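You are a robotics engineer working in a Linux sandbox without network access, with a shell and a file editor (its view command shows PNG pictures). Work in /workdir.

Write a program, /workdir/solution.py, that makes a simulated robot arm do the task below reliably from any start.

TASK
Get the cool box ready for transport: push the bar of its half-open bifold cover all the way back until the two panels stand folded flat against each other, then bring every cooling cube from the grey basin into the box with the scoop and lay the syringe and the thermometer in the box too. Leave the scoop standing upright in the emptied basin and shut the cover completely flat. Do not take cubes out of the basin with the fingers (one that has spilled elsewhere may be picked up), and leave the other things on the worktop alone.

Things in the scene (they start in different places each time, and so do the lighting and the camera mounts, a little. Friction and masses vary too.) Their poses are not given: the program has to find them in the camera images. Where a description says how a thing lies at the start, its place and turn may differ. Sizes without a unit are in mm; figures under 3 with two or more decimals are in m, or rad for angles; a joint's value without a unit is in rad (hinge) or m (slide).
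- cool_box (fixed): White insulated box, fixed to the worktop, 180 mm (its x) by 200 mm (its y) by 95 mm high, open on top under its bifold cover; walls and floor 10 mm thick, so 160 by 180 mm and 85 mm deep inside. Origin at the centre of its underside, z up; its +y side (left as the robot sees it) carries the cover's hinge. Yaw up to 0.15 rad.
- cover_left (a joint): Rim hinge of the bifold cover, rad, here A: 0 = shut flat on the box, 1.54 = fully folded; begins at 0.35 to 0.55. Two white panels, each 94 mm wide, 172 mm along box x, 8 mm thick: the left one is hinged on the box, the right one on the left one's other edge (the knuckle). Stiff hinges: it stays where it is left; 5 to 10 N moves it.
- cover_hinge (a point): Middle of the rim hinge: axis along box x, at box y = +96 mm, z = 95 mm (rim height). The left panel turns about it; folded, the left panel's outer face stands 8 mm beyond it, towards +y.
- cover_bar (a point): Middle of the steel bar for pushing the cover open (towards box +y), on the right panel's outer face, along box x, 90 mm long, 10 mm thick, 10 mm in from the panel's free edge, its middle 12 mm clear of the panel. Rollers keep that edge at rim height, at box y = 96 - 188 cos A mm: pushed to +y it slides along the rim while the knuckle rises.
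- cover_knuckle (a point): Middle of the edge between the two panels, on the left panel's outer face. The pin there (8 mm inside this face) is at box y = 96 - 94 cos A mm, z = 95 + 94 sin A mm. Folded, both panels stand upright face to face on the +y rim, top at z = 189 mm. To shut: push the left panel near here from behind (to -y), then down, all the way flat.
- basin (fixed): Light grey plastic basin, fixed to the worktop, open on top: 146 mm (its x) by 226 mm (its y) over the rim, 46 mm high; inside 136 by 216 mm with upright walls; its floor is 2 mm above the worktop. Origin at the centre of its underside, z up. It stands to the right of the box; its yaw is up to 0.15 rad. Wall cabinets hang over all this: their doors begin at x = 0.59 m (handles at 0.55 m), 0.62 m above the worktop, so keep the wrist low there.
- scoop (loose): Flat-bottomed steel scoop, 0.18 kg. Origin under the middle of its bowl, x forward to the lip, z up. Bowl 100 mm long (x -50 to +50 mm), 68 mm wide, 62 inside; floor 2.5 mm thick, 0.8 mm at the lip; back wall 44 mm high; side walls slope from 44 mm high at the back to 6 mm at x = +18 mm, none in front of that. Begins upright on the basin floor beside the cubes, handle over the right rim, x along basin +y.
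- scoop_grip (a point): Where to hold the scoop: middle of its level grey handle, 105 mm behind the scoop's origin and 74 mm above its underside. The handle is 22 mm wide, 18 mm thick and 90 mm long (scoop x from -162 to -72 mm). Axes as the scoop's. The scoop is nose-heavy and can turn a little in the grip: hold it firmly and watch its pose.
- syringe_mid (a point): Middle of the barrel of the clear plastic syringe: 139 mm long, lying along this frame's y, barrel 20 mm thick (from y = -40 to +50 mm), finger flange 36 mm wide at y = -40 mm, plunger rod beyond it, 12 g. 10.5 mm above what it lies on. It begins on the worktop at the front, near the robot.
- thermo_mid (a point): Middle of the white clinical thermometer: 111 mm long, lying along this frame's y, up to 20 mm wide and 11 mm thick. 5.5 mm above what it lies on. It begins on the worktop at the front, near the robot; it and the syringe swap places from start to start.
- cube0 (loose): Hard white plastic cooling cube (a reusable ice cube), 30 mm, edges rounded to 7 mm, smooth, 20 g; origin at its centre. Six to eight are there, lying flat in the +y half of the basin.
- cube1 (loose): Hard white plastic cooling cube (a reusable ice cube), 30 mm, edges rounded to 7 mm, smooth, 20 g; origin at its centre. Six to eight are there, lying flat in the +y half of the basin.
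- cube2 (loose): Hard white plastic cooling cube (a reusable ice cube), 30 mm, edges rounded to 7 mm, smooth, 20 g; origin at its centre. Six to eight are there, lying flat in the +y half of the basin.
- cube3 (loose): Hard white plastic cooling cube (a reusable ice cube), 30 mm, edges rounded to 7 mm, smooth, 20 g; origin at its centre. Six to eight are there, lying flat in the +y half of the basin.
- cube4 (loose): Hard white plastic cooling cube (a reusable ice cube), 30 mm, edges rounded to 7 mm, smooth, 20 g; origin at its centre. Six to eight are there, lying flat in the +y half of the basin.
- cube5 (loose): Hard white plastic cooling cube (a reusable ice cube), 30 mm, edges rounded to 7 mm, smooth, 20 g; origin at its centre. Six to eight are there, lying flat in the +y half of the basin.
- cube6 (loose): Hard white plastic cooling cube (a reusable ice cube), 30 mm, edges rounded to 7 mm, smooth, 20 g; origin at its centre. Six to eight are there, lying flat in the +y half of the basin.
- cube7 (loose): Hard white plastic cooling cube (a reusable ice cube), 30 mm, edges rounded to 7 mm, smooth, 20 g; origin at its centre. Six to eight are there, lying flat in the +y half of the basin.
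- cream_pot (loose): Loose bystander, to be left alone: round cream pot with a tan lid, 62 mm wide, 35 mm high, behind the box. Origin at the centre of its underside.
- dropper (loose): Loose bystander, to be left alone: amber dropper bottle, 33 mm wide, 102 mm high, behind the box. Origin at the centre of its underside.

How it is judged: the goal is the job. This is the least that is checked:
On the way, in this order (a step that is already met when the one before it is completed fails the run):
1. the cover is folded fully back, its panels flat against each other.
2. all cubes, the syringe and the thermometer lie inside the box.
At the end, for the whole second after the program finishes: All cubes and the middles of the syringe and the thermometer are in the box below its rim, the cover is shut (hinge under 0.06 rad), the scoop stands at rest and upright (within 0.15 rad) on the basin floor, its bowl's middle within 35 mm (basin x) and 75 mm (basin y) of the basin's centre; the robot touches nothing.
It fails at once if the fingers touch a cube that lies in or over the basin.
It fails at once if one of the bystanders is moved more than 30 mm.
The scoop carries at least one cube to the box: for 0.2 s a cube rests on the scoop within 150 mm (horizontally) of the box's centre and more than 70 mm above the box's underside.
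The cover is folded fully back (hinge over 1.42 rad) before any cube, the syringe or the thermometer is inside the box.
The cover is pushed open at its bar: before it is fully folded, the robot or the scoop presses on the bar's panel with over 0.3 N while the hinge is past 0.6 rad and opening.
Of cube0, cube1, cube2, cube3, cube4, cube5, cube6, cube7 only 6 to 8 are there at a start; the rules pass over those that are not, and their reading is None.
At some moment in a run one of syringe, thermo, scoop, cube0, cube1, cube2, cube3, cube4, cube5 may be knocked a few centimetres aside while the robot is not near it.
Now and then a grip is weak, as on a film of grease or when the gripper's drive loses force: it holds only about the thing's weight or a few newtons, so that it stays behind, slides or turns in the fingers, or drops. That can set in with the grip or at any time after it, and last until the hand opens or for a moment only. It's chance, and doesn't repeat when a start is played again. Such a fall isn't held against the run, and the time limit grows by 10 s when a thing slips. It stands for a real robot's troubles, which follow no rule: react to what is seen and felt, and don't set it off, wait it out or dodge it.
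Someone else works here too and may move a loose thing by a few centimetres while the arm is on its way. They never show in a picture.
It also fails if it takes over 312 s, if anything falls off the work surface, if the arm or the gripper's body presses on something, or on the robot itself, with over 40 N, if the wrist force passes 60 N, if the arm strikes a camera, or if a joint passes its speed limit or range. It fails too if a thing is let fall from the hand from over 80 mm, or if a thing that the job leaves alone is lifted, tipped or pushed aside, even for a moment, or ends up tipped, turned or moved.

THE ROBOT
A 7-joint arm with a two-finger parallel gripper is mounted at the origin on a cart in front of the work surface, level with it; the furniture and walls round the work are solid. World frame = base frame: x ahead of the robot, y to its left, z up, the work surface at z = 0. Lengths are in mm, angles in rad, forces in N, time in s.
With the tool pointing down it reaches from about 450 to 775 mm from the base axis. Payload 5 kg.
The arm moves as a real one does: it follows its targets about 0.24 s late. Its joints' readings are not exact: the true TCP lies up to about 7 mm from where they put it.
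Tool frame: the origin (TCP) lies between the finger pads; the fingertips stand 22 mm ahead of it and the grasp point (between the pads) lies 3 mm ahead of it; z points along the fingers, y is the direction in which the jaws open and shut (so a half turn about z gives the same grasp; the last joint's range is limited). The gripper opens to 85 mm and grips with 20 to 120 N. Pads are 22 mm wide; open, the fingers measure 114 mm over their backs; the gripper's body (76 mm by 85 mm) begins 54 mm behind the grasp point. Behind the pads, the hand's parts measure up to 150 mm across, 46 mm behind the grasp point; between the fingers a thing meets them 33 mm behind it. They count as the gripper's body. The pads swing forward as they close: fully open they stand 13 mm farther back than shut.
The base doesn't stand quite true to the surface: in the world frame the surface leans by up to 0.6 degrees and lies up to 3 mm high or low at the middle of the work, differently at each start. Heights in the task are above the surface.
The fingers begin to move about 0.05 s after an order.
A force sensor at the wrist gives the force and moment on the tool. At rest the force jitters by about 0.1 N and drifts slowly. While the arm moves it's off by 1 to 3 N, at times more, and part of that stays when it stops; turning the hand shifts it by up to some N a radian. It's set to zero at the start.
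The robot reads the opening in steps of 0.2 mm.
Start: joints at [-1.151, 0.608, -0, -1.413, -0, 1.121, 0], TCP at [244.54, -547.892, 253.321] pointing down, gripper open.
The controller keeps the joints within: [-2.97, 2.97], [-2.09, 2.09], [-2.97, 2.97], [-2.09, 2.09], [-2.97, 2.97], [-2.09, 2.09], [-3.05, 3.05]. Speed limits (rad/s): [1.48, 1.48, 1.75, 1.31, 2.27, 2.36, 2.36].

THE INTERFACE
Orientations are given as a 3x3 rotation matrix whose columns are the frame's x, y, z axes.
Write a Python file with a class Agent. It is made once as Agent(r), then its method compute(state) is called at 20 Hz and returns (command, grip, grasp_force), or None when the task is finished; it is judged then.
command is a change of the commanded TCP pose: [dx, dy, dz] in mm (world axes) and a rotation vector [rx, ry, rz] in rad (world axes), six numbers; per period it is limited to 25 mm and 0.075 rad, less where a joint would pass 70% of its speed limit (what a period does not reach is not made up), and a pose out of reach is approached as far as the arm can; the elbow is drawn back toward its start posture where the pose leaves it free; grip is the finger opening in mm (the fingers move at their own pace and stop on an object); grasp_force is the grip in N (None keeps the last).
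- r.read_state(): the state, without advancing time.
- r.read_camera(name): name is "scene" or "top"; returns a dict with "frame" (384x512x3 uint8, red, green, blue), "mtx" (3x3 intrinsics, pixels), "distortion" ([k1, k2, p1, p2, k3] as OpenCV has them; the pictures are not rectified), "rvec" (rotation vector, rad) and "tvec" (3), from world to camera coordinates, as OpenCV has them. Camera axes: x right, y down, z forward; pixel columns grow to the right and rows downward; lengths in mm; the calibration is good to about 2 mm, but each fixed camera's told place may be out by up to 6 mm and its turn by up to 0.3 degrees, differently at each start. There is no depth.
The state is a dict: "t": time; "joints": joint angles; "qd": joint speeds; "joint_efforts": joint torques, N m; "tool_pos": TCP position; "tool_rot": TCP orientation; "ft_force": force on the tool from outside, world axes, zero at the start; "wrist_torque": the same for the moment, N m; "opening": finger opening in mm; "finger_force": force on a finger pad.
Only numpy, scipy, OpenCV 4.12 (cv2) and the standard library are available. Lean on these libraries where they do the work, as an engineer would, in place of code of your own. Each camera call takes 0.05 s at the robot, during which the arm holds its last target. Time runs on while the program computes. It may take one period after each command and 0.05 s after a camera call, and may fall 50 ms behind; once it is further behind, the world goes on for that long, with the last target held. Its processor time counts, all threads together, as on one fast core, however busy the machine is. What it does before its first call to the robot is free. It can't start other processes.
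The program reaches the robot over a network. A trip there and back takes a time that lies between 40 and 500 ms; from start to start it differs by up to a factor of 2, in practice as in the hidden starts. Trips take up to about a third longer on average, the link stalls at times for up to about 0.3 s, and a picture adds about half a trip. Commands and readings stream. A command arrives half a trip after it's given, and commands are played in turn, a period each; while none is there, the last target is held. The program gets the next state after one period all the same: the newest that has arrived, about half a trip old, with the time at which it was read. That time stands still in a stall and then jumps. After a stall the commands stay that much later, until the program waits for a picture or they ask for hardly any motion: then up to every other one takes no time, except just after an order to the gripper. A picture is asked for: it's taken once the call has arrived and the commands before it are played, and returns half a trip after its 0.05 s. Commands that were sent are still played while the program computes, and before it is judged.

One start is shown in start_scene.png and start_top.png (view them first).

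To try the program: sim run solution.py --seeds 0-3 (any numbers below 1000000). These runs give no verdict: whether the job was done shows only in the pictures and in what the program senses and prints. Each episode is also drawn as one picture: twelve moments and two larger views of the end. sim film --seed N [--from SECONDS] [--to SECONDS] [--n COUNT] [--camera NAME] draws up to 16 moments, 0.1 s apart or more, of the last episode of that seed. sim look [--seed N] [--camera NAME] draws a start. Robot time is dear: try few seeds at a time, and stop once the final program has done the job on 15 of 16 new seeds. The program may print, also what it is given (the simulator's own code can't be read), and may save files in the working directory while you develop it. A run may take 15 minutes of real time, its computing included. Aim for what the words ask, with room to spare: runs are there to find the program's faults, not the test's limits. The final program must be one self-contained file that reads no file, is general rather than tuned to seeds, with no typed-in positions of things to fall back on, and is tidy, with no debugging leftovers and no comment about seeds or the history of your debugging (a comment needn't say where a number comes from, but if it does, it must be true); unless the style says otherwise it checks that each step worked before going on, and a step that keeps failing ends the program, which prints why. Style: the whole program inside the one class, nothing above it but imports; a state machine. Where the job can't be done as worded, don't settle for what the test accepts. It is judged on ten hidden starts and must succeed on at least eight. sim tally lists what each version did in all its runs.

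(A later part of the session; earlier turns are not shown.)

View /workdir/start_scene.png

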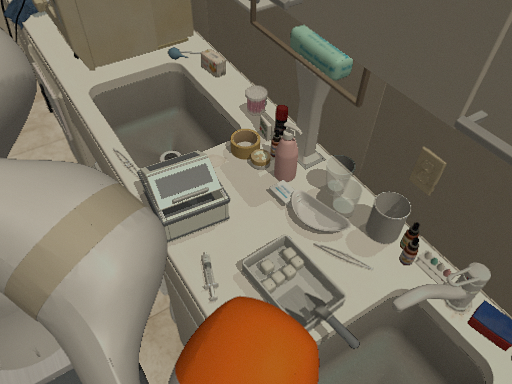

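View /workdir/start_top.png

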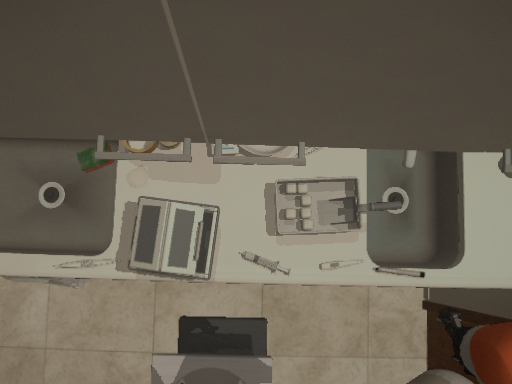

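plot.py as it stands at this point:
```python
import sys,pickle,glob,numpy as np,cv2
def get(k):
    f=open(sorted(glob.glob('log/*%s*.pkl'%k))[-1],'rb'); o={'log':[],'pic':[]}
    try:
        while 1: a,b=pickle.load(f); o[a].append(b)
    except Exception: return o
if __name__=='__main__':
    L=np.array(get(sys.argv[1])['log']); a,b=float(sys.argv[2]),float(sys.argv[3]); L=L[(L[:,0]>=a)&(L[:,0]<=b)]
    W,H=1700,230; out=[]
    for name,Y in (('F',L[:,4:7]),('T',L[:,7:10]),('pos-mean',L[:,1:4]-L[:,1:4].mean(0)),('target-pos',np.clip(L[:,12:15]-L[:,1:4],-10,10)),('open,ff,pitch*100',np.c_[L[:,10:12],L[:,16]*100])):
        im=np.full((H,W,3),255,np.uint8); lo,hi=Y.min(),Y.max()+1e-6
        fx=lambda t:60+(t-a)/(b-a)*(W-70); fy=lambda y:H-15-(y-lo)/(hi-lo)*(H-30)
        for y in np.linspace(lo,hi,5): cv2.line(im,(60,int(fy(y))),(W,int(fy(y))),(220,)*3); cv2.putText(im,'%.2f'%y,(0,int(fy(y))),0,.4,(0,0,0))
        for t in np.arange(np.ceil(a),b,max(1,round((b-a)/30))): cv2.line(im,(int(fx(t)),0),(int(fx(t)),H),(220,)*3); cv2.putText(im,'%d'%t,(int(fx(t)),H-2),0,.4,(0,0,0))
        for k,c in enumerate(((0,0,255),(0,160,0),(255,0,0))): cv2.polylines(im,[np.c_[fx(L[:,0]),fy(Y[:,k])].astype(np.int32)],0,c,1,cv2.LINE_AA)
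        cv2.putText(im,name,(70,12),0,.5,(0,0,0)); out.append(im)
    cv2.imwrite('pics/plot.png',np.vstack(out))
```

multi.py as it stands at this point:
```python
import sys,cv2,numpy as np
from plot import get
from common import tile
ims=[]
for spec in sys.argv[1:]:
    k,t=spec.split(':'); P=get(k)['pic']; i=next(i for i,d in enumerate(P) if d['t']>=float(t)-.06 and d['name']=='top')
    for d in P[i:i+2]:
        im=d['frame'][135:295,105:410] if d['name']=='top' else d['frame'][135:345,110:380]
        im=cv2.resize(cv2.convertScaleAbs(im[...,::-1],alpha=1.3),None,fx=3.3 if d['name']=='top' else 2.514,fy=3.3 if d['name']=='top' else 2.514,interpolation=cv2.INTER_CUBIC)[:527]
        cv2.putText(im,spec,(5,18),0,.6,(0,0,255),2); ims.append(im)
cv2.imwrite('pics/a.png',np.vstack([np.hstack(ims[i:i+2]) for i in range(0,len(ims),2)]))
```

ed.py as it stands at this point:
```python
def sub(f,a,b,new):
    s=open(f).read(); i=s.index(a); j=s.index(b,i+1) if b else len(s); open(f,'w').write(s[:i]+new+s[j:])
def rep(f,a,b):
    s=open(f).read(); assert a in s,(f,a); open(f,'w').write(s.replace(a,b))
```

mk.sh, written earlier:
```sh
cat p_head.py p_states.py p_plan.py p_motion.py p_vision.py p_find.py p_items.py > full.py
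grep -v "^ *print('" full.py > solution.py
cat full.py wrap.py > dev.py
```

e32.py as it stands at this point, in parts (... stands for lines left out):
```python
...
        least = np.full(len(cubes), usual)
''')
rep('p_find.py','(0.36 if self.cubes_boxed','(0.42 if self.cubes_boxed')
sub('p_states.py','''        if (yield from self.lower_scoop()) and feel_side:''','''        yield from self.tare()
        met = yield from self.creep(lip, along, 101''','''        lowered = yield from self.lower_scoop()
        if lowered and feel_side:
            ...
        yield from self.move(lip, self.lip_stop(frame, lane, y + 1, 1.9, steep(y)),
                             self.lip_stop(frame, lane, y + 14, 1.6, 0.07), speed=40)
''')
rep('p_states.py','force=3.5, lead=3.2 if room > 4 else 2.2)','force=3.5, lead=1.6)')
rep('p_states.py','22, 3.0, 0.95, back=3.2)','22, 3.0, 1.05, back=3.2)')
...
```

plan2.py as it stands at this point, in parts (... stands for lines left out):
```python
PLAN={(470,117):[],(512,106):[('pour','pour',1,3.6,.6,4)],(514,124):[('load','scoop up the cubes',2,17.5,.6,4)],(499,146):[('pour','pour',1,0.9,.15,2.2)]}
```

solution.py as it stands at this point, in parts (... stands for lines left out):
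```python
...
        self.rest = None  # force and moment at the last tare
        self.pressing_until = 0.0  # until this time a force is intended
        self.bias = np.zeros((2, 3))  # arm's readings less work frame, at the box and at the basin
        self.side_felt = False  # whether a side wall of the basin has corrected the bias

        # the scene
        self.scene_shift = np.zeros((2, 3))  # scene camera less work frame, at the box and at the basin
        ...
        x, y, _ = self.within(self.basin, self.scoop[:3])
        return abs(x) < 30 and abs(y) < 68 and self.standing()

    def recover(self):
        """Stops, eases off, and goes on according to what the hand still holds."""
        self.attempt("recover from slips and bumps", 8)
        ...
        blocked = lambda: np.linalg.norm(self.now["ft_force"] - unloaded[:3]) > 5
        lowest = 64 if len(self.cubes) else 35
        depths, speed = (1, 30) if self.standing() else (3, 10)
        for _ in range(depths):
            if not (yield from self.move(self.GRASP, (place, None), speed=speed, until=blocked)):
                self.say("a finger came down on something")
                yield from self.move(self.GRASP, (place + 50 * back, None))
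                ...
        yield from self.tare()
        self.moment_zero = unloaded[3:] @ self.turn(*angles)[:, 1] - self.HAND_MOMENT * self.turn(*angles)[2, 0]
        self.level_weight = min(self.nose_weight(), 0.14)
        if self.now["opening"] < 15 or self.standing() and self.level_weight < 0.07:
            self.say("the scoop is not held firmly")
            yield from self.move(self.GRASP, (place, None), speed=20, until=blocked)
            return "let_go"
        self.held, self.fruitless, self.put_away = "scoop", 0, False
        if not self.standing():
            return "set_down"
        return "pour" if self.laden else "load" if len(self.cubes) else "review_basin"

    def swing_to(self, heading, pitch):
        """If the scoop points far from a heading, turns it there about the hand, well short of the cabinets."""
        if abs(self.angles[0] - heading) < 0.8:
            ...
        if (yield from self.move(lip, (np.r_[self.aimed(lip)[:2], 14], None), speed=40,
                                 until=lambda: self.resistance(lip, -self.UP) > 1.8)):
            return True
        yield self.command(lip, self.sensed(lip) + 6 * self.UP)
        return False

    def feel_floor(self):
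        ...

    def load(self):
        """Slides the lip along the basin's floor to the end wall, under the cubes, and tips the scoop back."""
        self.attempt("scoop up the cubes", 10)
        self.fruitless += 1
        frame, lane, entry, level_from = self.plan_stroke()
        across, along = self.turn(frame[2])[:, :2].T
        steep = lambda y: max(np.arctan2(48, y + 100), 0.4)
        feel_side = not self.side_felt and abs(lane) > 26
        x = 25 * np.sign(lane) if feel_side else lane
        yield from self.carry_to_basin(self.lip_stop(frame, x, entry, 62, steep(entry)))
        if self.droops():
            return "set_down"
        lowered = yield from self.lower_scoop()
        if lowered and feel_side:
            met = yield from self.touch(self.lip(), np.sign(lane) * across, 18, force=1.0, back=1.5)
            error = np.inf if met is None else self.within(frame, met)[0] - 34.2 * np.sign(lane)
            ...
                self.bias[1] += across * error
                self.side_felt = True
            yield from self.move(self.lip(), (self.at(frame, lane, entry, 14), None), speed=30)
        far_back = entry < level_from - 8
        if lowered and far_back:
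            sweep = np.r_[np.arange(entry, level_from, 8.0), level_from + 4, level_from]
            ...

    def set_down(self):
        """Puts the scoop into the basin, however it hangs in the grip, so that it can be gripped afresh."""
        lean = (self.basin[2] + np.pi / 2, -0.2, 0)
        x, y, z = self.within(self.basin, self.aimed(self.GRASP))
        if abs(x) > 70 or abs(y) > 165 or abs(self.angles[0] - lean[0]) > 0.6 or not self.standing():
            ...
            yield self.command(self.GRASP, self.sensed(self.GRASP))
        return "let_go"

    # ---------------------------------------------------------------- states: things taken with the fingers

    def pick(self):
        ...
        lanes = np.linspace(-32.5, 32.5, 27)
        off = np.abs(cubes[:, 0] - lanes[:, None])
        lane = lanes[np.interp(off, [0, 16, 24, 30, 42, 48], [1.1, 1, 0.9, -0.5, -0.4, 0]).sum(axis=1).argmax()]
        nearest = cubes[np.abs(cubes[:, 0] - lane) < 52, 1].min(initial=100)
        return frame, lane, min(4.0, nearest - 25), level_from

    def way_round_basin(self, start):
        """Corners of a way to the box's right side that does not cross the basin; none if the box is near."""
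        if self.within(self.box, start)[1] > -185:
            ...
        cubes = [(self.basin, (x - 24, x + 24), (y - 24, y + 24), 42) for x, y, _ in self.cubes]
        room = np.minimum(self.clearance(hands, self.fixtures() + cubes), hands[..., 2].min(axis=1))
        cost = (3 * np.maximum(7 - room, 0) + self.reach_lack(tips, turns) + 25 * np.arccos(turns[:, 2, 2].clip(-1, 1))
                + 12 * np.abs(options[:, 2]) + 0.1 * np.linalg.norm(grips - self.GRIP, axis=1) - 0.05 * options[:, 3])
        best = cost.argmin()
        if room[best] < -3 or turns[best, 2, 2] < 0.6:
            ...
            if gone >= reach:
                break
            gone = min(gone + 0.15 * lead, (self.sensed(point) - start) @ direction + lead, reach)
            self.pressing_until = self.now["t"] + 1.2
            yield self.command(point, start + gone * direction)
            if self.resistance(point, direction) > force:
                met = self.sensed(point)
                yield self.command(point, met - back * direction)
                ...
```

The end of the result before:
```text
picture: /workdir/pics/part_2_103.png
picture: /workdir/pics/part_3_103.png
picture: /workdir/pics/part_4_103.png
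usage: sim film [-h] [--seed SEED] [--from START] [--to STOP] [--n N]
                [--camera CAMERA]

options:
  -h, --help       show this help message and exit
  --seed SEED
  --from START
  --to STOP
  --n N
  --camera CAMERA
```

```bash
cd /workdir && cat > cut.py <<'E'


_Full = Agent
class Agent(_Full):
    def compute(s, st):
        return None if st['t'] > 116 else super().compute(st)
E
cat dev.py cut.py > test.py; sim run test.py --seeds 103 > r7.txt 2>&1; cut -c1-260 r7.txt | grep -v 'cover score'
```

```text
seed 103: ran (119.94 s, 7.5 s of it while the program computed)
  peaks (forces smoothed over 0.04 s; joint_speed as a share of its limit): {'wrist_N': 27.42, 'joint_speed': 0.49}; upsets: ['syringe was moved 18 mm at 1.9 s', 'cube2 knocked at 20.3 s']
  printed:
    log 231746_3109
       0.0 s  survey
       0.6 s  feel_box
      12.1 s  open_cover
      20.3 s  feel_inside
    bias [  2.13 -13.9    1.48] box [557.25  51.47   0.11]
      27.7 s  assess
    basin [ 495.52 -227.4     0.06    0.39    0.03] [0.83, 0.84, 0.43, 0.4]
    cover 1.54 scoop [  7.82 -49.99   2.  ] [1.59 0.   0.  ] cubes [[50.0, 38.0, 0.98], [50.0, 70.0, 0.97], [-16.0, 74.0, 0.95], [18.0, 74.0, 0.95], [-50.0, 34.0, 0.93], [-50.0, 70.0, 0.93], [-14.0, 32.0, 0.85], [24.0, 8.0, 0.85]] False
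      30.0 s  take_scoop
    scoop grasp [-95.  74.   0.  80.] 18.835691119051774
    follow 0.7135123610496521 0.6919376254081726
    grip 20.003 116.87420010566711 0.11487497529666114 [ 0.12  0.05 -2.01 -0.11 -0.03 -0.  ]
      39.2 s  load
    balance 0.025
    side 1.9621423444492692
    floor 0.07761786831744644 sag -0.015918726534964546
    lane -32.5 4.0 end 110.78994899227108
    balance 0.105
      60.9 s  pour
      67.9 s  review_basin
    cubes [[50.0, 38.0, 0.99], [52.0, 70.0, 0.99], [20.0, 78.0, 0.99], [24.0, 12.0, 0.96]]
    balance -0.001
      68.8 s  load
    balance 0.019
      71.9 s  the scoop's lip does not meet the floor where it should
      71.9 s  review_basin
      72.0 s  the hand bumped into something during review_basin
      72.0 s  recover
      72.6 s  set_down
      80.5 s  let_go
      81.2 s  assess
    scoop quality 0.5096283555030823 0.6629331370774386
    fallen [ 502.6  -257.41   22.68    1.68   -0.39   -0.  ] 0.7482504286080907 [0.48] [1.81]
    cover 1.54 scoop [  5.19 -30.4   22.68] [ 1.68 -0.39 -0.  ] cubes [[50.0, 38.0, 0.98], [52.0, 70.0, 0.97], [20.0, 78.0, 0.96]] False
      84.7 s  take_scoop
    scoop grasp [-95.   74.   -0.4  60. ] 20.048359974441837
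    follow 0.8123838305473328 0.8121263980865479
    grip 21.930999999999997 6.320406273007393 0.024107285438900946 [-0.36 -0.32 -0.83 -0.02 -0.03 -0.01]
      98.7 s  set_down
     110.2 s  let_go
     110.9 s  assess
    scoop quality 0.48220130801200867 0.6272555723624993
    fallen [ 500.87 -253.97   25.67    1.65   -0.49    0.02] 0.7481114577908556 [0.51] [-0.19]
    cover 1.54 scoop [  3.68 -26.86  25.67] [ 1.65 -0.49  0.02] cubes [[50.0, 38.0, 0.97], [52.0, 70.0, 0.97], [20.0, 78.0, 0.96]] False
     114.5 s  take_scoop
    scoop grasp [-95.   74.   -0.4  60. ] 18.282442682651947
seed 103 drawn, picture: /workdir/pics/film_45_103.png
1 run
```

```bash
cd /workdir && export OMP_NUM_THREADS=1; python3 plot.py 3109 69 101; python3 multi.py 3109:67.8 3109:83 3109:112
```

View /workdir/pics/plot.png

View /workdir/pics/a.png

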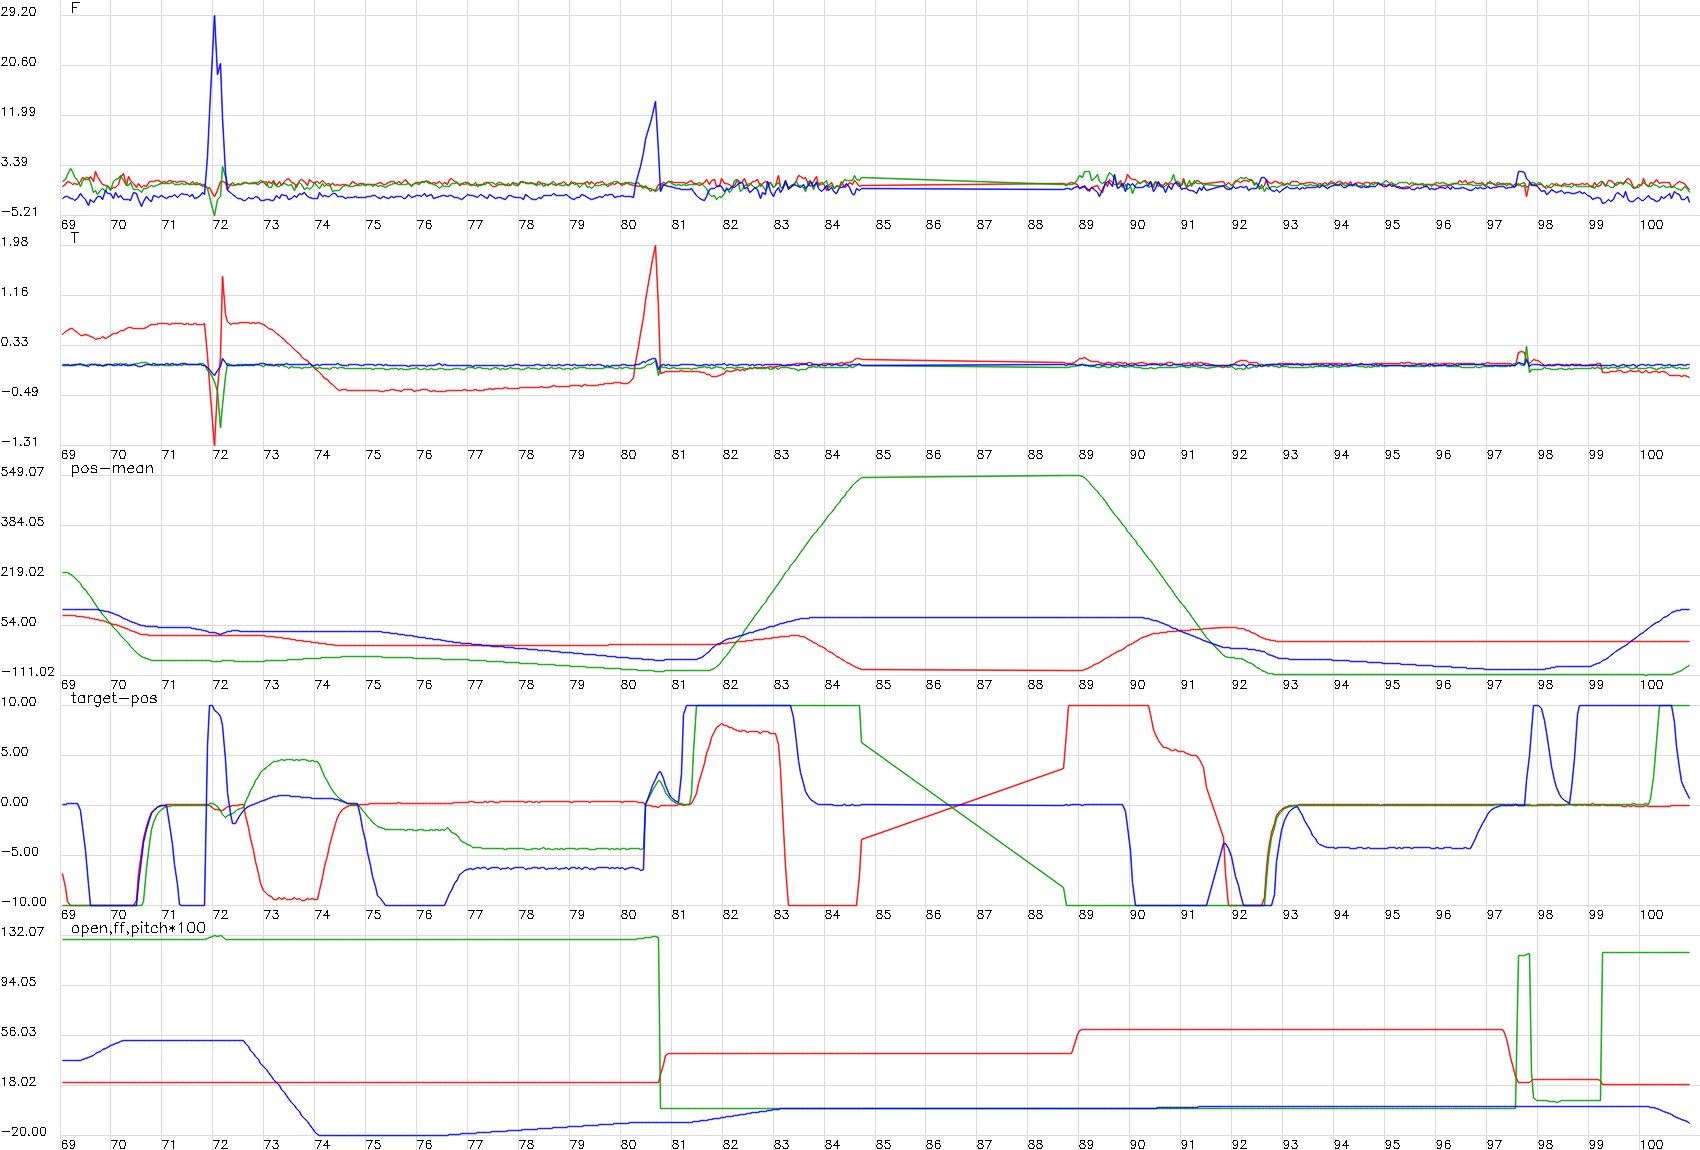

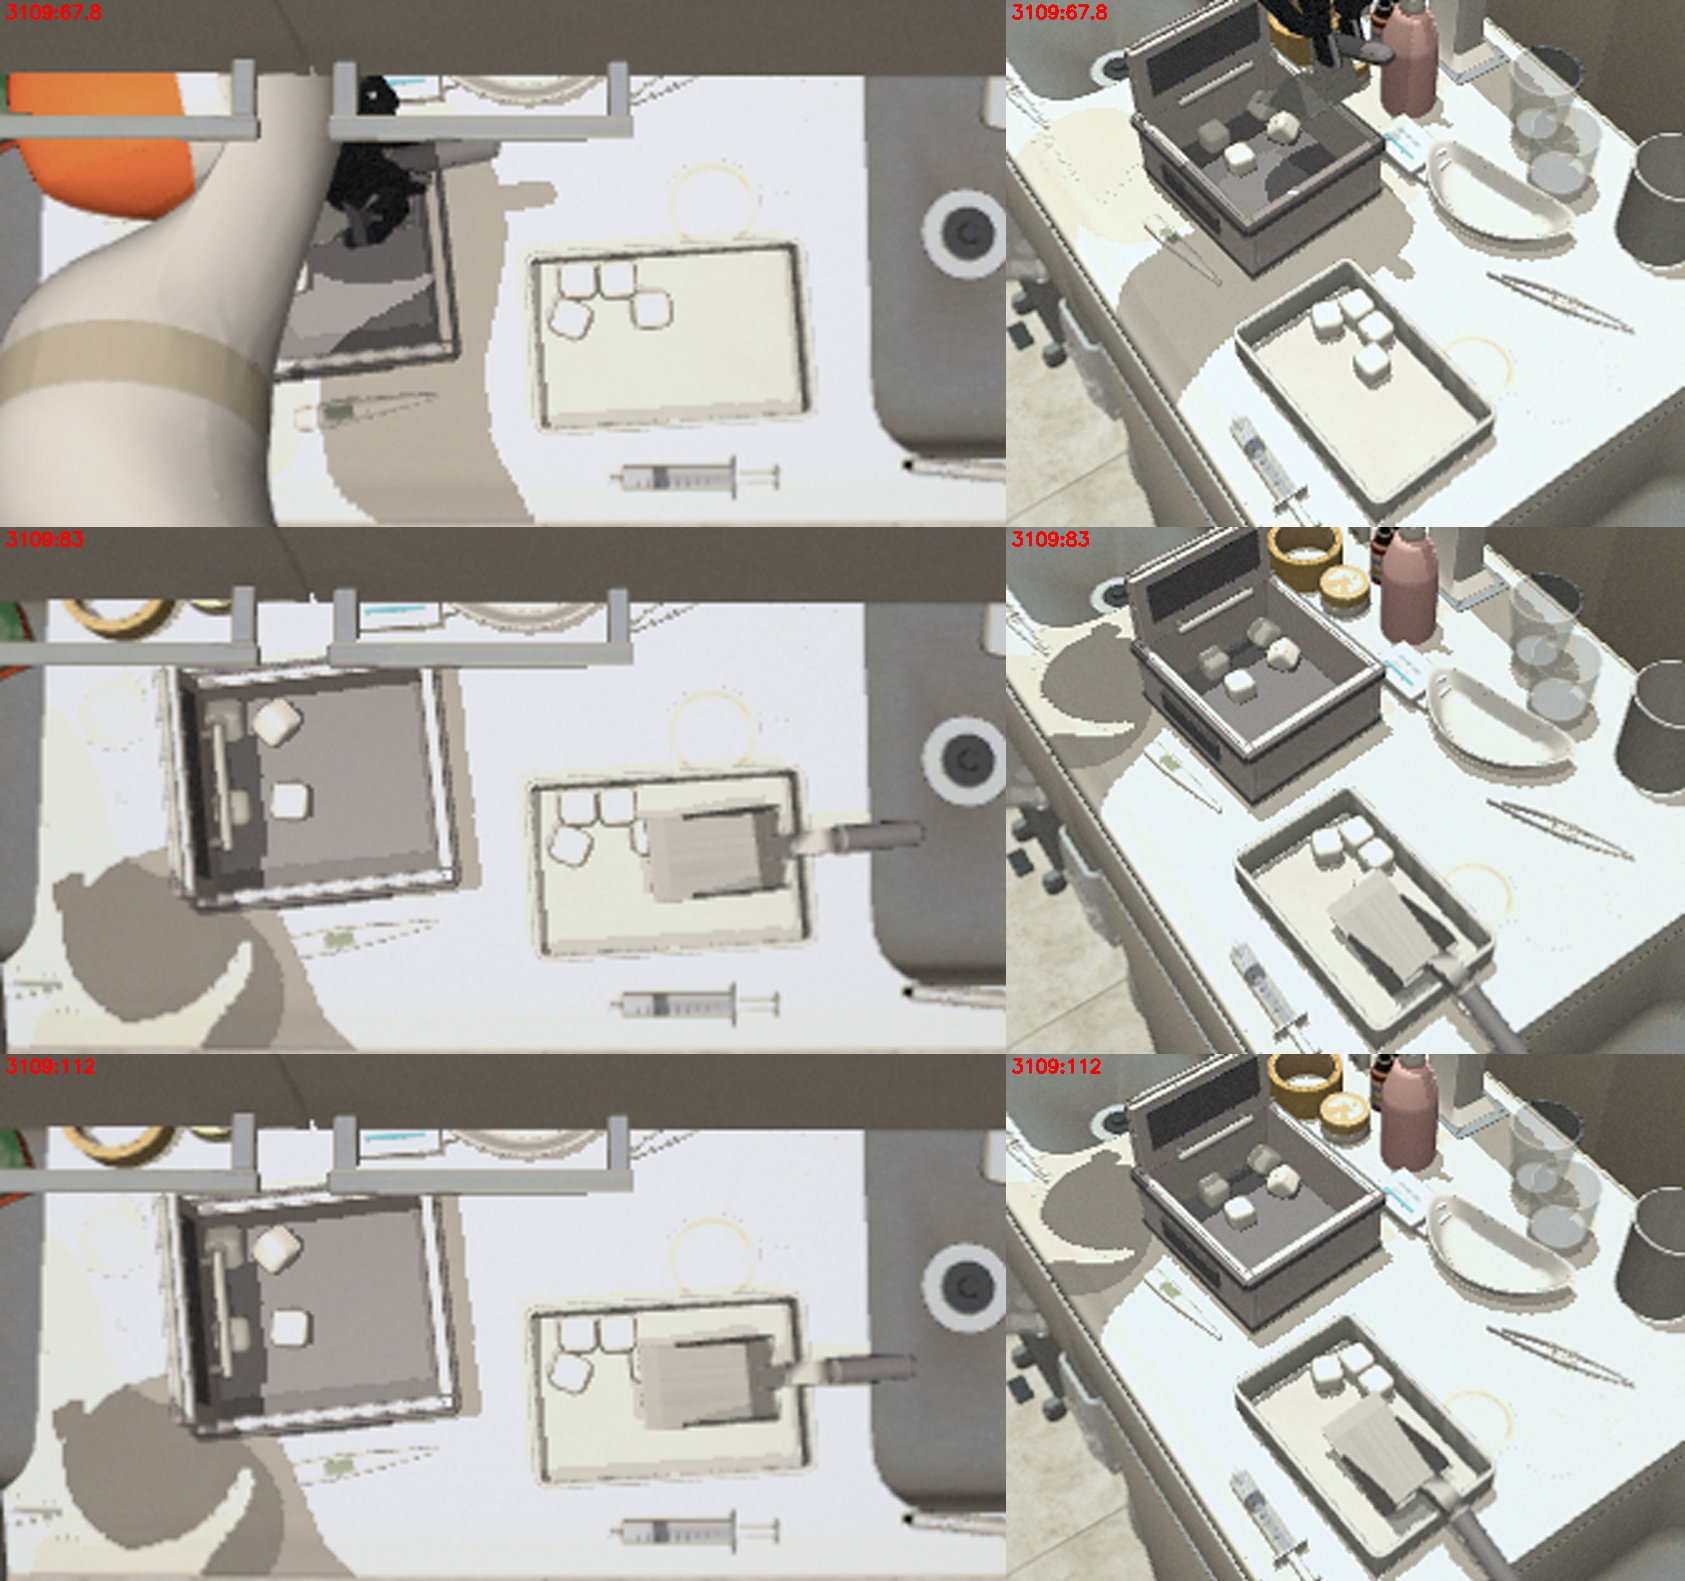

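```bash
cd /workdir && export OMP_NUM_THREADS=1; cat > e36.py <<'E'
from ed import *
S,P='p_states.py','p_plan.py'
rep(S,'''        feel_side = not self.side_felt and abs(lane) > 26
        x = 25 * np.sign(lane) if feel_side else lane
        yield from self.carry_to_basin(self.lip_stop(frame, x, entry, 62, steep(entry)))''','''        yield from self.carry_to_basin(self.lip_stop(frame, np.clip(lane, -25, 25), entry, 62, steep(entry)))''')
sub(S,'''        if lowered and feel_side:''','''        far_back = entry''','''        if lowered and abs(lane) > 25:
            met = yield from self.touch(self.lip(), np.sign(lane) * across, 18, force=1.0, back=1.5)
            error = np.inf if met is None else self.within(frame, met)[0] - 34.2 * np.sign(lane)
            print('side', error)
            if abs(error) < 7:
                self.bias[1] += across * error
            yield from self.move(self.lip(), (self.at(frame, lane, entry, 14), None), speed=30)
''')
rep('p_head.py','''        self.side_felt = False  # whether a side wall of the basin has corrected the bias
''','')
rep(P,'lane) < 52, 1]','lane) < 57, 1]')
rep(S,'''    def recover(self):''','''    def propped(self):
        """Whether the scoop lies in the basin and is merely tipped, as it is with its lip on a cube."""
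        x, y, _ = self.within(self.basin, self.scoop[:3])
        return abs(x) < 45 and abs(y) < 70 and abs(self.scoop[4]) < 0.6 and abs(self.scoop[5]) < 0.2

    def recover(self):''')
rep(S,'''        for _ in range(depths):
''','''        for depth in range(depths):
''')
rep(S,'''        if self.now["opening"] < 15 or self.standing() and self.level_weight < 0.07:''','''        if self.now["opening"] < 15 or self.now["finger_force"] < 40 or self.standing() and self.level_weight < 0.07:''')
sub(S,'''        if not self.standing():
            return "set_down"
''','''    def swing_to''','''        usual_grip = depth == 0 and abs(self.sag) < 0.25 and np.linalg.norm(self.grip - self.GRIP) < 21
        if not (self.standing() or self.propped() and usual_grip):
            return "set_down"
        if self.tries["shut the cover"]:
            return "park_scoop"
        return "load" if len(self.cubes) and not self.laden else "pour"

''')
rep(P,'''                + 12 * np.abs(options[:, 2]) + 0.1 * np.linalg.norm(grips - self.GRIP, axis=1) - 0.05 * options[:, 3])''','''                + (45 if self.propped() else 12) * np.abs(options[:, 2])
                + 0.1 * np.linalg.norm(grips - self.GRIP, axis=1) - 0.05 * options[:, 3])''')
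rep(P,'''    def way_round_basin(''','''    def free_lane(self):
        """Where across the basin the scoop, set down at the right end, would cover the least of the cubes."""
        cubes, lanes = np.vstack([self.cubes, self.unswept]), np.array([0.0, -12, 12, -24, 24])
        cover = np.maximum(48 - np.abs(cubes[cubes[:, 1] < 24, 0] - lanes[:, None]), 0)
        return lanes[cover.sum(axis=1).argmin()]

    def way_round_basin(''')
sub(S,'''        lean = (self.basin[2] + np.pi / 2, -0.2, 0)''','''    # ---------------------------------------------------------------- states: things''','''        lean, lane = (self.basin[2] + np.pi / 2, -0.2, 0), self.free_lane()
        spot = lambda y, z: self.at(self.basin, lane, y, z)
        x, y, z = self.within(self.basin, self.aimed(self.GRASP))
        if abs(x) > 70 or abs(y) > 165 or abs(self.angles[0] - lean[0]) > 0.6 or not self.standing():
            up = self.raised(self.GRASP, 255)[0]
            up[0] = min(up[0], self.CABINETS - 25)
            yield from self.move(self.GRASP, self.raised(self.GRASP, 215), (up, None),
                                 (np.r_[up[0], self.basin[1], 255], lean), (spot(-85, 215), None), speed=120)
        elif z > 95:
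            yield from self.move(self.GRASP, self.raised(self.GRASP, 150), (spot(-85, max(z, 150)), lean), speed=60)
        else:
            return "let_go"
        yield from self.tare()
        pushed = lambda limit: lambda: np.linalg.norm(self.now["ft_force"] - self.rest[:3]) > limit
        if not (yield from self.move(self.GRASP, (spot(-95, 140), None), speed=25, until=pushed(3))):
            yield self.command(self.GRASP, self.sensed(self.GRASP))
        rest = spot(self.grip[0] - 42, 82), (lean[0], -0.1, 0)
        if not (yield from self.move(self.GRASP, rest, speed=18, until=pushed(8))):
            yield self.command(self.GRASP, self.sensed(self.GRASP))
        return "let_go"

''')
rep(S,'''        lowered = yield from self.lower_scoop()
''','''        lowered = yield from self.lower_scoop()
''')
rep(S,'''        yield self.command(lip, self.sensed(lip) + 6 * self.UP)
        return False''','''        self.pressing_until = self.now["t"] + 1.2
        yield self.command(lip, self.sensed(lip) + 6 * self.UP)
        return False''')
E
python3 e36.py; sh mk.sh; python3 -m pyflakes solution.py; awk 'length>120' solution.py; python3 t8.py 3109:83 3109:112 1756:64 | grep -v quality
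cat > force.py <<'E'


_H = Agent
class Agent(_H):
    """Test only: forces one set-down onto the knocked cube."""
    def droops(s):
        if abs(s.box[1] - 51) < 5 and s.tries['scoop up the cubes'] == 2 and not s.tries['forced']:
            s.tries['forced'] = 1; return True
        return super().droops()
    def free_lane(s):
        print('free lane', super().free_lane())
        return 0.0 if abs(s.box[1] - 51) < 5 else super().free_lane()
E
sed -i 's/(470,117):\[\]/(557,51):[]/' plan2.py; cat dev.py hook.py plan2.py force.py > test.py; sim run test.py --seeds 103,3,4 > r8.txt 2>&1; cut -c1-200 r8.txt | grep -v 'cover score\|follow\|item \|stray'
```

```text
3109:83
fallen [ 502.55 -258.03   22.28    1.67   -0.38    0.01] 0.7471891920494336 [0.47] [1.52]
[ 502.55 -258.03   22.28    1.67   -0.38    0.01] 7.2
scoop grasp [-95.  74.   0.  60.] 14.384633005848386
[ 1.67 -0.38  0.01]
3109:112
fallen [ 500.81 -254.02   25.83    1.65   -0.49    0.03] 0.748436758730752 [0.51] [-0.53]
[ 500.81 -254.02   25.83    1.65   -0.49    0.03] 7.3
scoop grasp [-95.  74.   0.  60.] 12.639847778808459
[ 1.65 -0.49  0.03]
1756:64
fallen [ 545.49 -106.92   35.51    1.57   -0.58    0.06] 0.9727397616073331 [0.51] [-0.71]
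[ 545.49 -106.92   35.51    1.57   -0.58    0.06] 8.5
scoop grasp [-95.  74.   0.  44.] 7.922887954442281
[ 1.57 -0.58  0.06]
seed 103: ran (206.66 s, 7.23 s of it while the program computed)
  peaks (forces smoothed over 0.04 s; joint_speed as a share of its limit): {'wrist_N': 25.64, 'joint_speed': 0.54}; upsets: ['syringe was moved 18 mm at 1.9 s', 'cube2 knocked at 20.3 s']
  printed:
    log 232119_3194
       0.0 s  survey
       0.6 s  feel_box
      12.1 s  open_cover
      20.3 s  feel_inside
    bias [  2.15 -13.8    1.47] box [557.25  51.47   0.11]
      27.7 s  assess
    basin [ 495.52 -227.4     0.06    0.37    0.02] [0.83, 0.84, 0.43, 0.4]
    cover 1.54 scoop [  7.89 -49.65   2.  ] [1.59 0.   0.  ] cubes [[50.0, 38.0, 0.98], [50.0, 70.0, 0.97], [-16.0, 74.0, 0.95], [18.0, 74.0, 0.95], [-50.0, 34.0, 0.93], [-50.0, 70.0, 0.93], [-14.0, 3
      30.0 s  take_scoop
    scoop grasp [-95.  74.   0.  80.] 18.351339799977723
    grip 20.003 116.88280463218689 0.10206832349266923 [ 0.26  0.15 -2.01 -0.1  -0.04 -0.  ]
      39.4 s  load
    balance 0.02
    side 1.9892869108568405
    floor 0.1279724846723127 sag -0.015722364890599486
    lane -32.5 -17.0 end 111.21940486433765
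    balance 0.104
      61.5 s  pour
      68.5 s  review_basin
    cubes [[52.0, 70.0, 0.99], [50.0, 38.0, 0.99], [20.0, 78.0, 0.99], [24.0, 12.0, 0.96]]
    balance 0.004
      69.4 s  load
      71.8 s  set_down
    free lane -24.0
      80.0 s  let_go
      80.6 s  assess
    scoop quality 0.5101719498634338 0.6768951726744954
    fallen [ 501.75 -256.76   23.1     1.7    -0.39    0.  ] 0.7586250080191892 [0.45] [1.82]
    cover 1.54 scoop [  4.38 -29.69  23.1 ] [ 1.7  -0.39  0.  ] cubes [[50.0, 38.0, 0.98], [52.0, 70.0, 0.97], [20.0, 78.0, 0.96]] False
      84.1 s  take_scoop
    scoop grasp [-95.  74.   0.  60.] 12.474721972345591
    grip 20.244000000000003 116.83772921562195 0.12704576700930692 [-0.5  -0.18 -1.93 -0.28 -0.04  0.  ]
      98.7 s  load
    balance 0.03
    side -1.6135580965443808
    floor 6.090113213945557 sag 0.04496998797183334
    lane 32.5 4.0 end 105.64293680397215
    balance 0.137
     118.7 s  pour
     125.1 s  review_basin
    cubes []
    balance 0.016
     126.0 s  park_scoop
    balance 0.028
    floor 2.94448725776455 sag 0.0545806832440061
     133.3 s  let_go
     134.0 s  assess
    scoop quality 0.8699160814285278 1.1542030021613474
    cover 1.54 scoop [  3.16 -19.94   2.  ] [1.63 0.   0.  ] cubes [] False
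    in box 8 of 8 [0.98 0.98 0.98 0.95 0.94 0.93 0.85 0.81] lying {'syringe': array([ 382.68, -240.69,    1.57]), 'thermometer': array([438.51,  21.78,   1.74])}
     137.5 s  pick
    room 7.710297395382369
    pick syringe [ 382.68 -240.69    1.57] [ 382.67 -236.69    2.79] [ 1.57  0.   -0.09] [ 382.64 -236.7    -1.64]
    width 18.075
     155.7 s  lay
    placing room 9.837625288917252 -6.707434067098328
    lay [ 6.   -0.   39.79] [ 2.48  0.   -0.09] True 44.214749137352705 18.075
     166.9 s  assess
    scoop quality 0.8900579810142517 1.1809272362195322
    cover 1.54 scoop [  3.35 -20.28   2.  ] [1.63 0.   0.  ] cubes [] False
    in box 8 of 8 [0.98 0.98 0.98 0.95 0.94 0.93 0.85 0.81] lying {'thermometer': array([438.45,  21.82,   1.74])}
     169.0 s  pick
    room 0.3738688844292284
     169.0 s  drag
    drag [ 1.74  0.    0.12  9.   -8.  ] 1.8482215933518233 [-30.   0.   0.]
    drag met [444.82  32.06  55.6 ] [444.82  32.05  11.  ]
     178.3 s  the thermometer is not under the fingertips
     178.3 s  assess
    scoop quality 0.8859323859214783 1.1754534044977853
    cover 1.54 scoop [  3.3  -21.46   2.  ] [1.64 0.   0.  ] cubes [] False
    in box 8 of 8 [0.98 0.98 0.98 0.95 0.94 0.94 0.85 0.81] lying {'thermometer': array([438.44,  21.88,   1.74])}
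     180.8 s  pick
    room 0.38328780600599544
     180.8 s  drag
    drag [ 1.74  0.    0.12  9.   -8.  ] 1.8626643325508496 [-30.   0.   0.]
    drag met [444.83  32.1   55.6 ] [444.82  32.1   11.  ]
     190.1 s  the thermometer is not under the fingertips
     190.1 s  assess
    scoop quality 0.8838417530059814 1.1726795567221224
    cover 1.54 scoop [  3.22 -20.32   2.  ] [1.63 0.   0.  ] cubes [] False
    in box 8 of 8 [0.98 0.98 0.98 0.95 0.94 0.93 0.85 0.81] lying {'thermometer': array([438.47,  21.81,   1.74])}
     192.6 s  pick
    room 0.3568187507096212
     192.6 s  drag
    drag [ 1.74  0.    0.12  9.   -8.  ] 1.8345758198822182 [-30.   0.   0.]
    drag met [444.86  32.02  55.56] [444.85  32.02  11.  ]
     201.9 s  the thermometer is not under the fingertips
     201.9 s  assess
    scoop quality 0.8825923204421997 1.171021811973058
    cover 1.54 scoop [  3.17 -19.6    2.  ] [1.63 0.   0.  ] cubes [] False
    in box 8 of 8 [0.98 0.98 0.98 0.95 0.94 0.93 0.86 0.81] lying {'thermometer': array([438.46,  21.86,   1.74])}
     204.3 s  pick
    room 0.3692856388325225
     204.3 s  drag
     204.3 s  giving up in drag: 3 tries to drag the thermometer clear were not enough
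seed 3: ran (218.67 s, 10.07 s of it while the program computed)
  peaks (forces smoothed over 0.04 s; joint_speed as a share of its limit): {'wrist_N': 28.5, 'joint_speed': 0.49}; upsets: ['syringe was moved 25 mm at 1.8 s', 'cube5 knocked at 29.9 s']
  printed:
    log 232120_3192
       0.0 s  survey
       0.6 s  feel_box
      15.3 s  open_cover
      23.7 s  feel_inside
    bias [3.46 2.91 1.  ] box [514.16 124.12   0.03]
      31.7 s  assess
    basin [ 584.25 -203.58    0.07   -0.36    1.85] [0.64, 0.64, 0.25, 0.63]
    cover 1.54 scoop [-13.59 -50.6    2.  ] [1.63 0.   0.  ] cubes [[50.0, 76.0, 0.96], [-22.0, 90.0, 0.93], [-52.0, 72.0, 0.93], [18.0, 70.0, 0.88], [16.0, 36.0, 0.85], [-52.0, 32.0, 0.84]] False
      34.0 s  take_scoop
    scoop grasp [-95.  74.   0.  80.] 20.860206445141216
    grip 20.244000000000003 116.57640725956298 0.12540376700486183 [ 0.09  0.13 -1.37 -0.12 -0.02  0.  ]
      43.6 s  load
    balance 0.01
    side -1.6816670085258991
    floor 2.501088770504623 sag 0.008062681198692943
    lane 27.5 4.0 end 107.51713582506574
    balance 0.081
      64.4 s  pour
      71.2 s  review_basin
    cubes [[-52.0, 72.0, 0.95], [-52.0, 32.0, 0.91], [-26.0, 90.0, 0.9]]
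    balance 0.002
      72.1 s  load
    balance 0.017
    side 0.9350305126795533
    floor 3.5205088858643308 sag 0.02622460043994311
    HOOK 89.6417 ('load', 'scoop up the cubes', 2, 17.5, 0.6, 4)
      90.1 s  the grip on the scoop went weak during load
      90.1 s  recover
      90.4 s  set_down
    free lane 0.0
      90.4 s  let_go
      91.1 s  assess
    scoop quality 0.7019038796424866 0.6350502313383238
    fallen [ 548.97 -153.42    2.81    1.64    0.03    0.  ] 0.8014021166926221 [0.8] [-0.91]
    cover 1.54 scoop [-30.91  52.13   2.  ] [1.65 0.   0.  ] cubes [[-52.0, 94.0, 0.95], [-22.0, 94.0, 0.93], [-46.0, 60.0, 0.91], [-56.0, -90.0, 0.64]] True
      94.5 s  take_scoop
    scoop grasp [-95.  74.   0.  80.] 10.999999999999993
     101.3 s  the scoop has been moved
     101.3 s  assess
    scoop quality 0.7038267254829407 0.6367899334987255
    fallen [ 549.39 -154.02    2.14    1.64    0.03    0.  ] 0.808811418882344 [0.8] [-1.42]
    cover 1.54 scoop [-30.91  51.35   2.  ] [1.65 0.   0.  ] cubes [[-52.0, 94.0, 0.95], [-22.0, 94.0, 0.93], [-46.0, 60.0, 0.91], [-56.0, -90.0, 0.64]] True
     104.6 s  take_scoop
    scoop grasp [-95.  74.   0.  80.] 10.999999999999979
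    grip 20.003 117.25161910057068 0.20648294856068827 [ 0.39 -0.01 -1.93 -0.2  -0.04 -0.  ]
     117.3 s  pour
     124.4 s  review_basin
    cubes []
    balance -0.012
     125.4 s  park_scoop
    balance -0.002
    floor 5.243144702473344 sag 0.028168483733720447
     132.6 s  let_go
     133.2 s  assess
    scoop quality 1.1302241086959839 1.022574603886104
    cover 1.54 scoop [  2.27 -18.61   2.  ] [1.64 0.   0.  ] cubes [] False
    in box 6 of 6 [0.99 0.93 0.9  0.86 0.84 0.77] lying {'syringe': array([ 423.53, -208.45,    1.63]), 'thermometer': array([430.36, -78.77,   1.71])}
     137.0 s  pick
    room 28.548696985740236
    pick syringe [ 423.53 -208.45    1.63] [ 423.31 -204.46   -0.  ] [1.63 0.   0.  ] [ 423.27 -204.47   -3.55]
    width 18.075
     155.4 s  lay
    placing room 11.739073310781976 -1.694798830324828
    lay [-12. -18.  37.] [2.59 0.   0.  ] True 37.0 18.075
     167.6 s  assess
    scoop quality 1.1210029125213623 1.014231691225624
    cover 1.54 scoop [  2.2  -18.51   2.  ] [1.64 0.   0.  ] cubes [] False
    in box 6 of 6 [0.99 0.93 0.9  0.86 0.84 0.77] lying {'thermometer': array([430.39, -78.69,   1.72])}
     169.7 s  pick
    room 18.589925194186122
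    pick thermometer [430.39 -78.69   1.72] [428.66 -66.81  -0.  ] [1.72 0.   0.  ] [428.59 -66.82  -3.19]
    width 17.111
     184.7 s  lay
    placing room 14.024207788070854 -7.00000923225528
    lay [-12. -18.  37.] [2.59 0.   0.  ] True 37.0 17.111
     201.7 s  assess
    scoop quality 1.1299432516098022 1.0223204973585216
    cover 1.54 scoop [  2.19 -18.5    2.  ] [1.64 0.   0.  ] cubes [] False
    in box 8 of 6 [0.99 0.97 0.9  0.86 0.84 0.78 0.77 0.74] lying {}
     203.8 s  shut_cover
    shut [513.3  154.73 102.72]
     214.4 s  assess
    scoop quality 1.1206586360931396 1.0139202058047163
    cover 0.02 scoop [  2.16 -18.27   2.  ] [1.64 0.   0.  ] cubes [] False
     216.5 s  the box is packed and shut
seed 4: stopped at 322.01 s: out of time (322.01 s, 14.15 s of it while the program computed)
  peaks (forces smoothed over 0.04 s; joint_speed as a share of its limit): {'wrist_N': 34.15, 'joint_speed': 0.58}
  printed:
    log 232119_3191
       0.0 s  survey
       0.8 s  feel_box
      13.5 s  open_cover
      22.0 s  feel_inside
    bias [ 7.26 -3.27  6.22] box [499.46 146.13  -0.13]
      31.0 s  assess
    basin [ 576.57 -187.34    0.11    2.98   -1.55] [0.72, 0.37, 0.72, 0.72]
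    cover 1.54 scoop [ 17.63 -49.21   2.  ] [1.71 0.   0.  ] cubes [[52.0, 74.0, 0.93], [-16.0, 74.0, 0.93], [-50.0, 40.0, 0.92], [-50.0, 74.0, 0.91], [-16.0, 40.0, 0.89], [18.0, 72.0, 0.87]] False
      33.3 s  take_scoop
    scoop grasp [-95.  74.   0.  80.] 18.87691428819744
    grip 20.244000000000003 117.28942394256592 0.14169926143724454 [-0.11 -0.31 -2.08 -0.14 -0.02  0.  ]
      43.5 s  load
    balance -0.003
    side 2.4521173752099195
    floor 0.7510839005582 sag -0.009310713916685871
    lane -32.5 4.0 end 110.46729675834125
    balance 0.127
      65.8 s  pour
    HOOK 66.7417 ('pour', 'pour', 1, 0.9, 0.15, 2.2)
      67.2 s  the scoop slipped out during pour
      67.2 s  recover
      68.0 s  let_go
      68.6 s  assess
    scoop quality 0.3498741388320923 0.3026955250941876
    fallen [493.7  -25.62   7.8    1.45  -0.07   0.04] 1.060770082144849 [0.02] [2.75]
    level [494.74 -25.85   1.     1.46   0.     0.  ] 1.044183611869812
    cover 1.54 scoop [-63.42 169.57   1.  ] [1.46 0.   0.  ] cubes [[54.0, 72.0, 0.93], [20.0, 76.0, 0.92]] True
      71.1 s  take_scoop
    scoop grasp [-95.  74.   0.  80.] 10.0
    grip 20.003 117.32240438461304 -0.00740783704354883 [-0.04  0.79 -2.4   0.01  0.07  0.03]
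      81.9 s  the scoop is not held firmly
      82.5 s  let_go
      83.1 s  assess
    scoop quality 0.37910038232803345 0.3279807695282728
    fallen [494.19 -24.14  10.42   1.52  -0.1   -0.07] 0.9925814647818697 [0.04] [3.39]
    level [494.9  -25.98   1.     1.47   0.     0.  ] 1.0161890983581543
    cover 1.54 scoop [-63.28 169.43   1.  ] [1.47 0.   0.  ] cubes [[54.0, 72.0, 0.93], [20.0, 76.0, 0.92]] True
      86.2 s  take_scoop
    scoop grasp [-95.  74.   0.  80.] 10.0
    grip 20.003 117.3121726512909 -0.0504257164252028 [ 0.04  0.62 -3.03  0.06  0.06  0.05]
      98.2 s  the scoop is not held firmly
      98.7 s  let_go
      99.4 s  assess
    scoop quality 0.37252873182296753 0.32229527014553316
    fallen [491.66 -44.    20.88   1.44   0.47   0.  ] 0.8752026766751251 [0.02] [-1.98]
    cover 1.54 scoop [-68.49 151.87  20.88] [1.44 0.47 0.  ] cubes [[54.0, 72.0, 0.93], [20.0, 76.0, 0.92]] False
     102.4 s  take_scoop
    scoop grasp [-95.   74.    0.4  60. ] 64.28350073711138
    grip 16.87 117.79292106628418 -0.38325010083035926 [-0.46  1.84 -2.43  0.43  0.11  0.07]
     125.6 s  set_down
    free lane 0.0
     136.7 s  let_go
     137.4 s  assess
    scoop quality 1.08339524269104 0.9373053206092777
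    cover 1.54 scoop [  2.23 -49.16   2.  ] [1.69 0.   0.  ] cubes [[54.0, 72.0, 0.93], [20.0, 76.0, 0.92], [16.0, -60.0, 0.89]] True
     141.2 s  take_scoop
    scoop grasp [-95.  74.   0.  80.] 19.697318014388117
    grip 20.244000000000003 116.98986411094666 0.16356152211638036 [ 0.1  -0.35 -2.07 -0.16 -0.03 -0.  ]
     150.8 s  pour
     158.6 s  review_basin
    cubes [[54.0, 72.0, 0.97], [20.0, 76.0, 0.97]]
    balance -0.045
     159.6 s  load
    balance -0.028
    side -0.8776884294904477
    floor 10.0027675544884 sag 0.08754019800851338
    lane 32.5 4.0 end 109.46534204591379
    balance 0.094
     181.5 s  pour
     188.6 s  review_basin
    cubes []
    balance -0.032
     189.6 s  park_scoop
    balance -0.007
    floor 4.101968743726758 sag 0.1066885224307234
     197.1 s  let_go
     197.8 s  assess
    scoop quality 1.1951254606246948 1.0339693298418844
    cover 1.54 scoop [  1.35 -19.18   2.  ] [1.69 0.   0.  ] cubes [] False
    in box 3 of 6 [0.99 0.73 0.69] lying {'cube': array([388.76,  -0.03,   0.  ]), 'syringe': array([ 371.57, -283.25,    1.45]), 'thermometer': array([415.83, -99.4 ,   1.78])}
     201.6 s  pick
    room 8.752495849949224
    pick cube [388.76  -0.03   0.  ] [388.76  -0.03   5.83] [1.18 0.   0.15] None
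    width 31.571
     215.9 s  lay
    placing room 13.856052886748856 6.0
    lay [-12.   -30.    27.83] [1.25 0.   0.15] False 27.828087166470375 31.330000000000005
     227.9 s  assess
    scoop quality 1.19392991065979 1.0329349932498424
    cover 1.54 scoop [  1.32 -19.22   2.  ] [1.69 0.   0.  ] cubes [] False
    in box 4 of 6 [0.98 0.98 0.73 0.69] lying {'cube': array([441.7 ,  24.59,   0.  ]), 'syringe': array([ 371.57, -283.31,    1.45]), 'thermometer': array([415.83, -99.44,   1.78])}
     230.0 s  pick
    room 11.07993961669564
    pick cube [441.7   24.59   0.  ] [441.7   24.59   4.69] [ 1.57 -0.44  0.  ] None
    width 30.125
     245.1 s  lay
    placing room 12.600824526616265 6.0
    lay [-6.   18.   26.69] [ 1.65 -0.44  0.  ] False 26.685334115726008 30.125
     257.5 s  assess
    scoop quality 1.192718267440796 1.0318867334909918
    cover 1.54 scoop [  1.29 -19.21   2.  ] [1.69 0.   0.  ] cubes [] False
    in box 5 of 6 [0.99 0.98 0.98 0.73 0.69] lying {'syringe': array([ 371.58, -283.3 ,    1.45]), 'thermometer': array([415.86, -99.48,   1.78])}
     260.2 s  pick
    room 71.63234868334112
    pick syringe [ 371.58 -283.3     1.45] [ 372.05 -279.33   -0.  ] [1.45 0.   0.  ] [ 372.   -279.34   -0.37]
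    width 18.075
     278.5 s  lay
    placing room 8.89076786870227 -5.0932464207053005
    lay [-18. -18.  37.] [2.24 0.   0.  ] True 42.52972334697536 18.075
     291.3 s  assess
    scoop quality 1.1924660205841064 1.0316685007430846
    cover 1.54 scoop [  1.37 -19.28   2.  ] [1.69 0.   0.  ] cubes [] False
    in box 6 of 6 [0.99 0.98 0.88 0.79 0.71 0.69] lying {'thermometer': array([415.85, -99.52,   1.78])}
     293.4 s  pick
    room 18.50740380096542
    pick thermometer [415.85 -99.52   1.78] [413.38 -87.78   1.37] [1.78 0.   0.04] [413.26 -87.81   0.02]
    width 17.111
     308.4 s  lay
    placing room 18.180097853802017 -10.0
seed 3 drawn, picture: /workdir/pics/film_48_3.png
seed 4 drawn, picture: /workdir/pics/film_48_4.png
seed 103 drawn, picture: /workdir/pics/film_48_103.png
3 run
```

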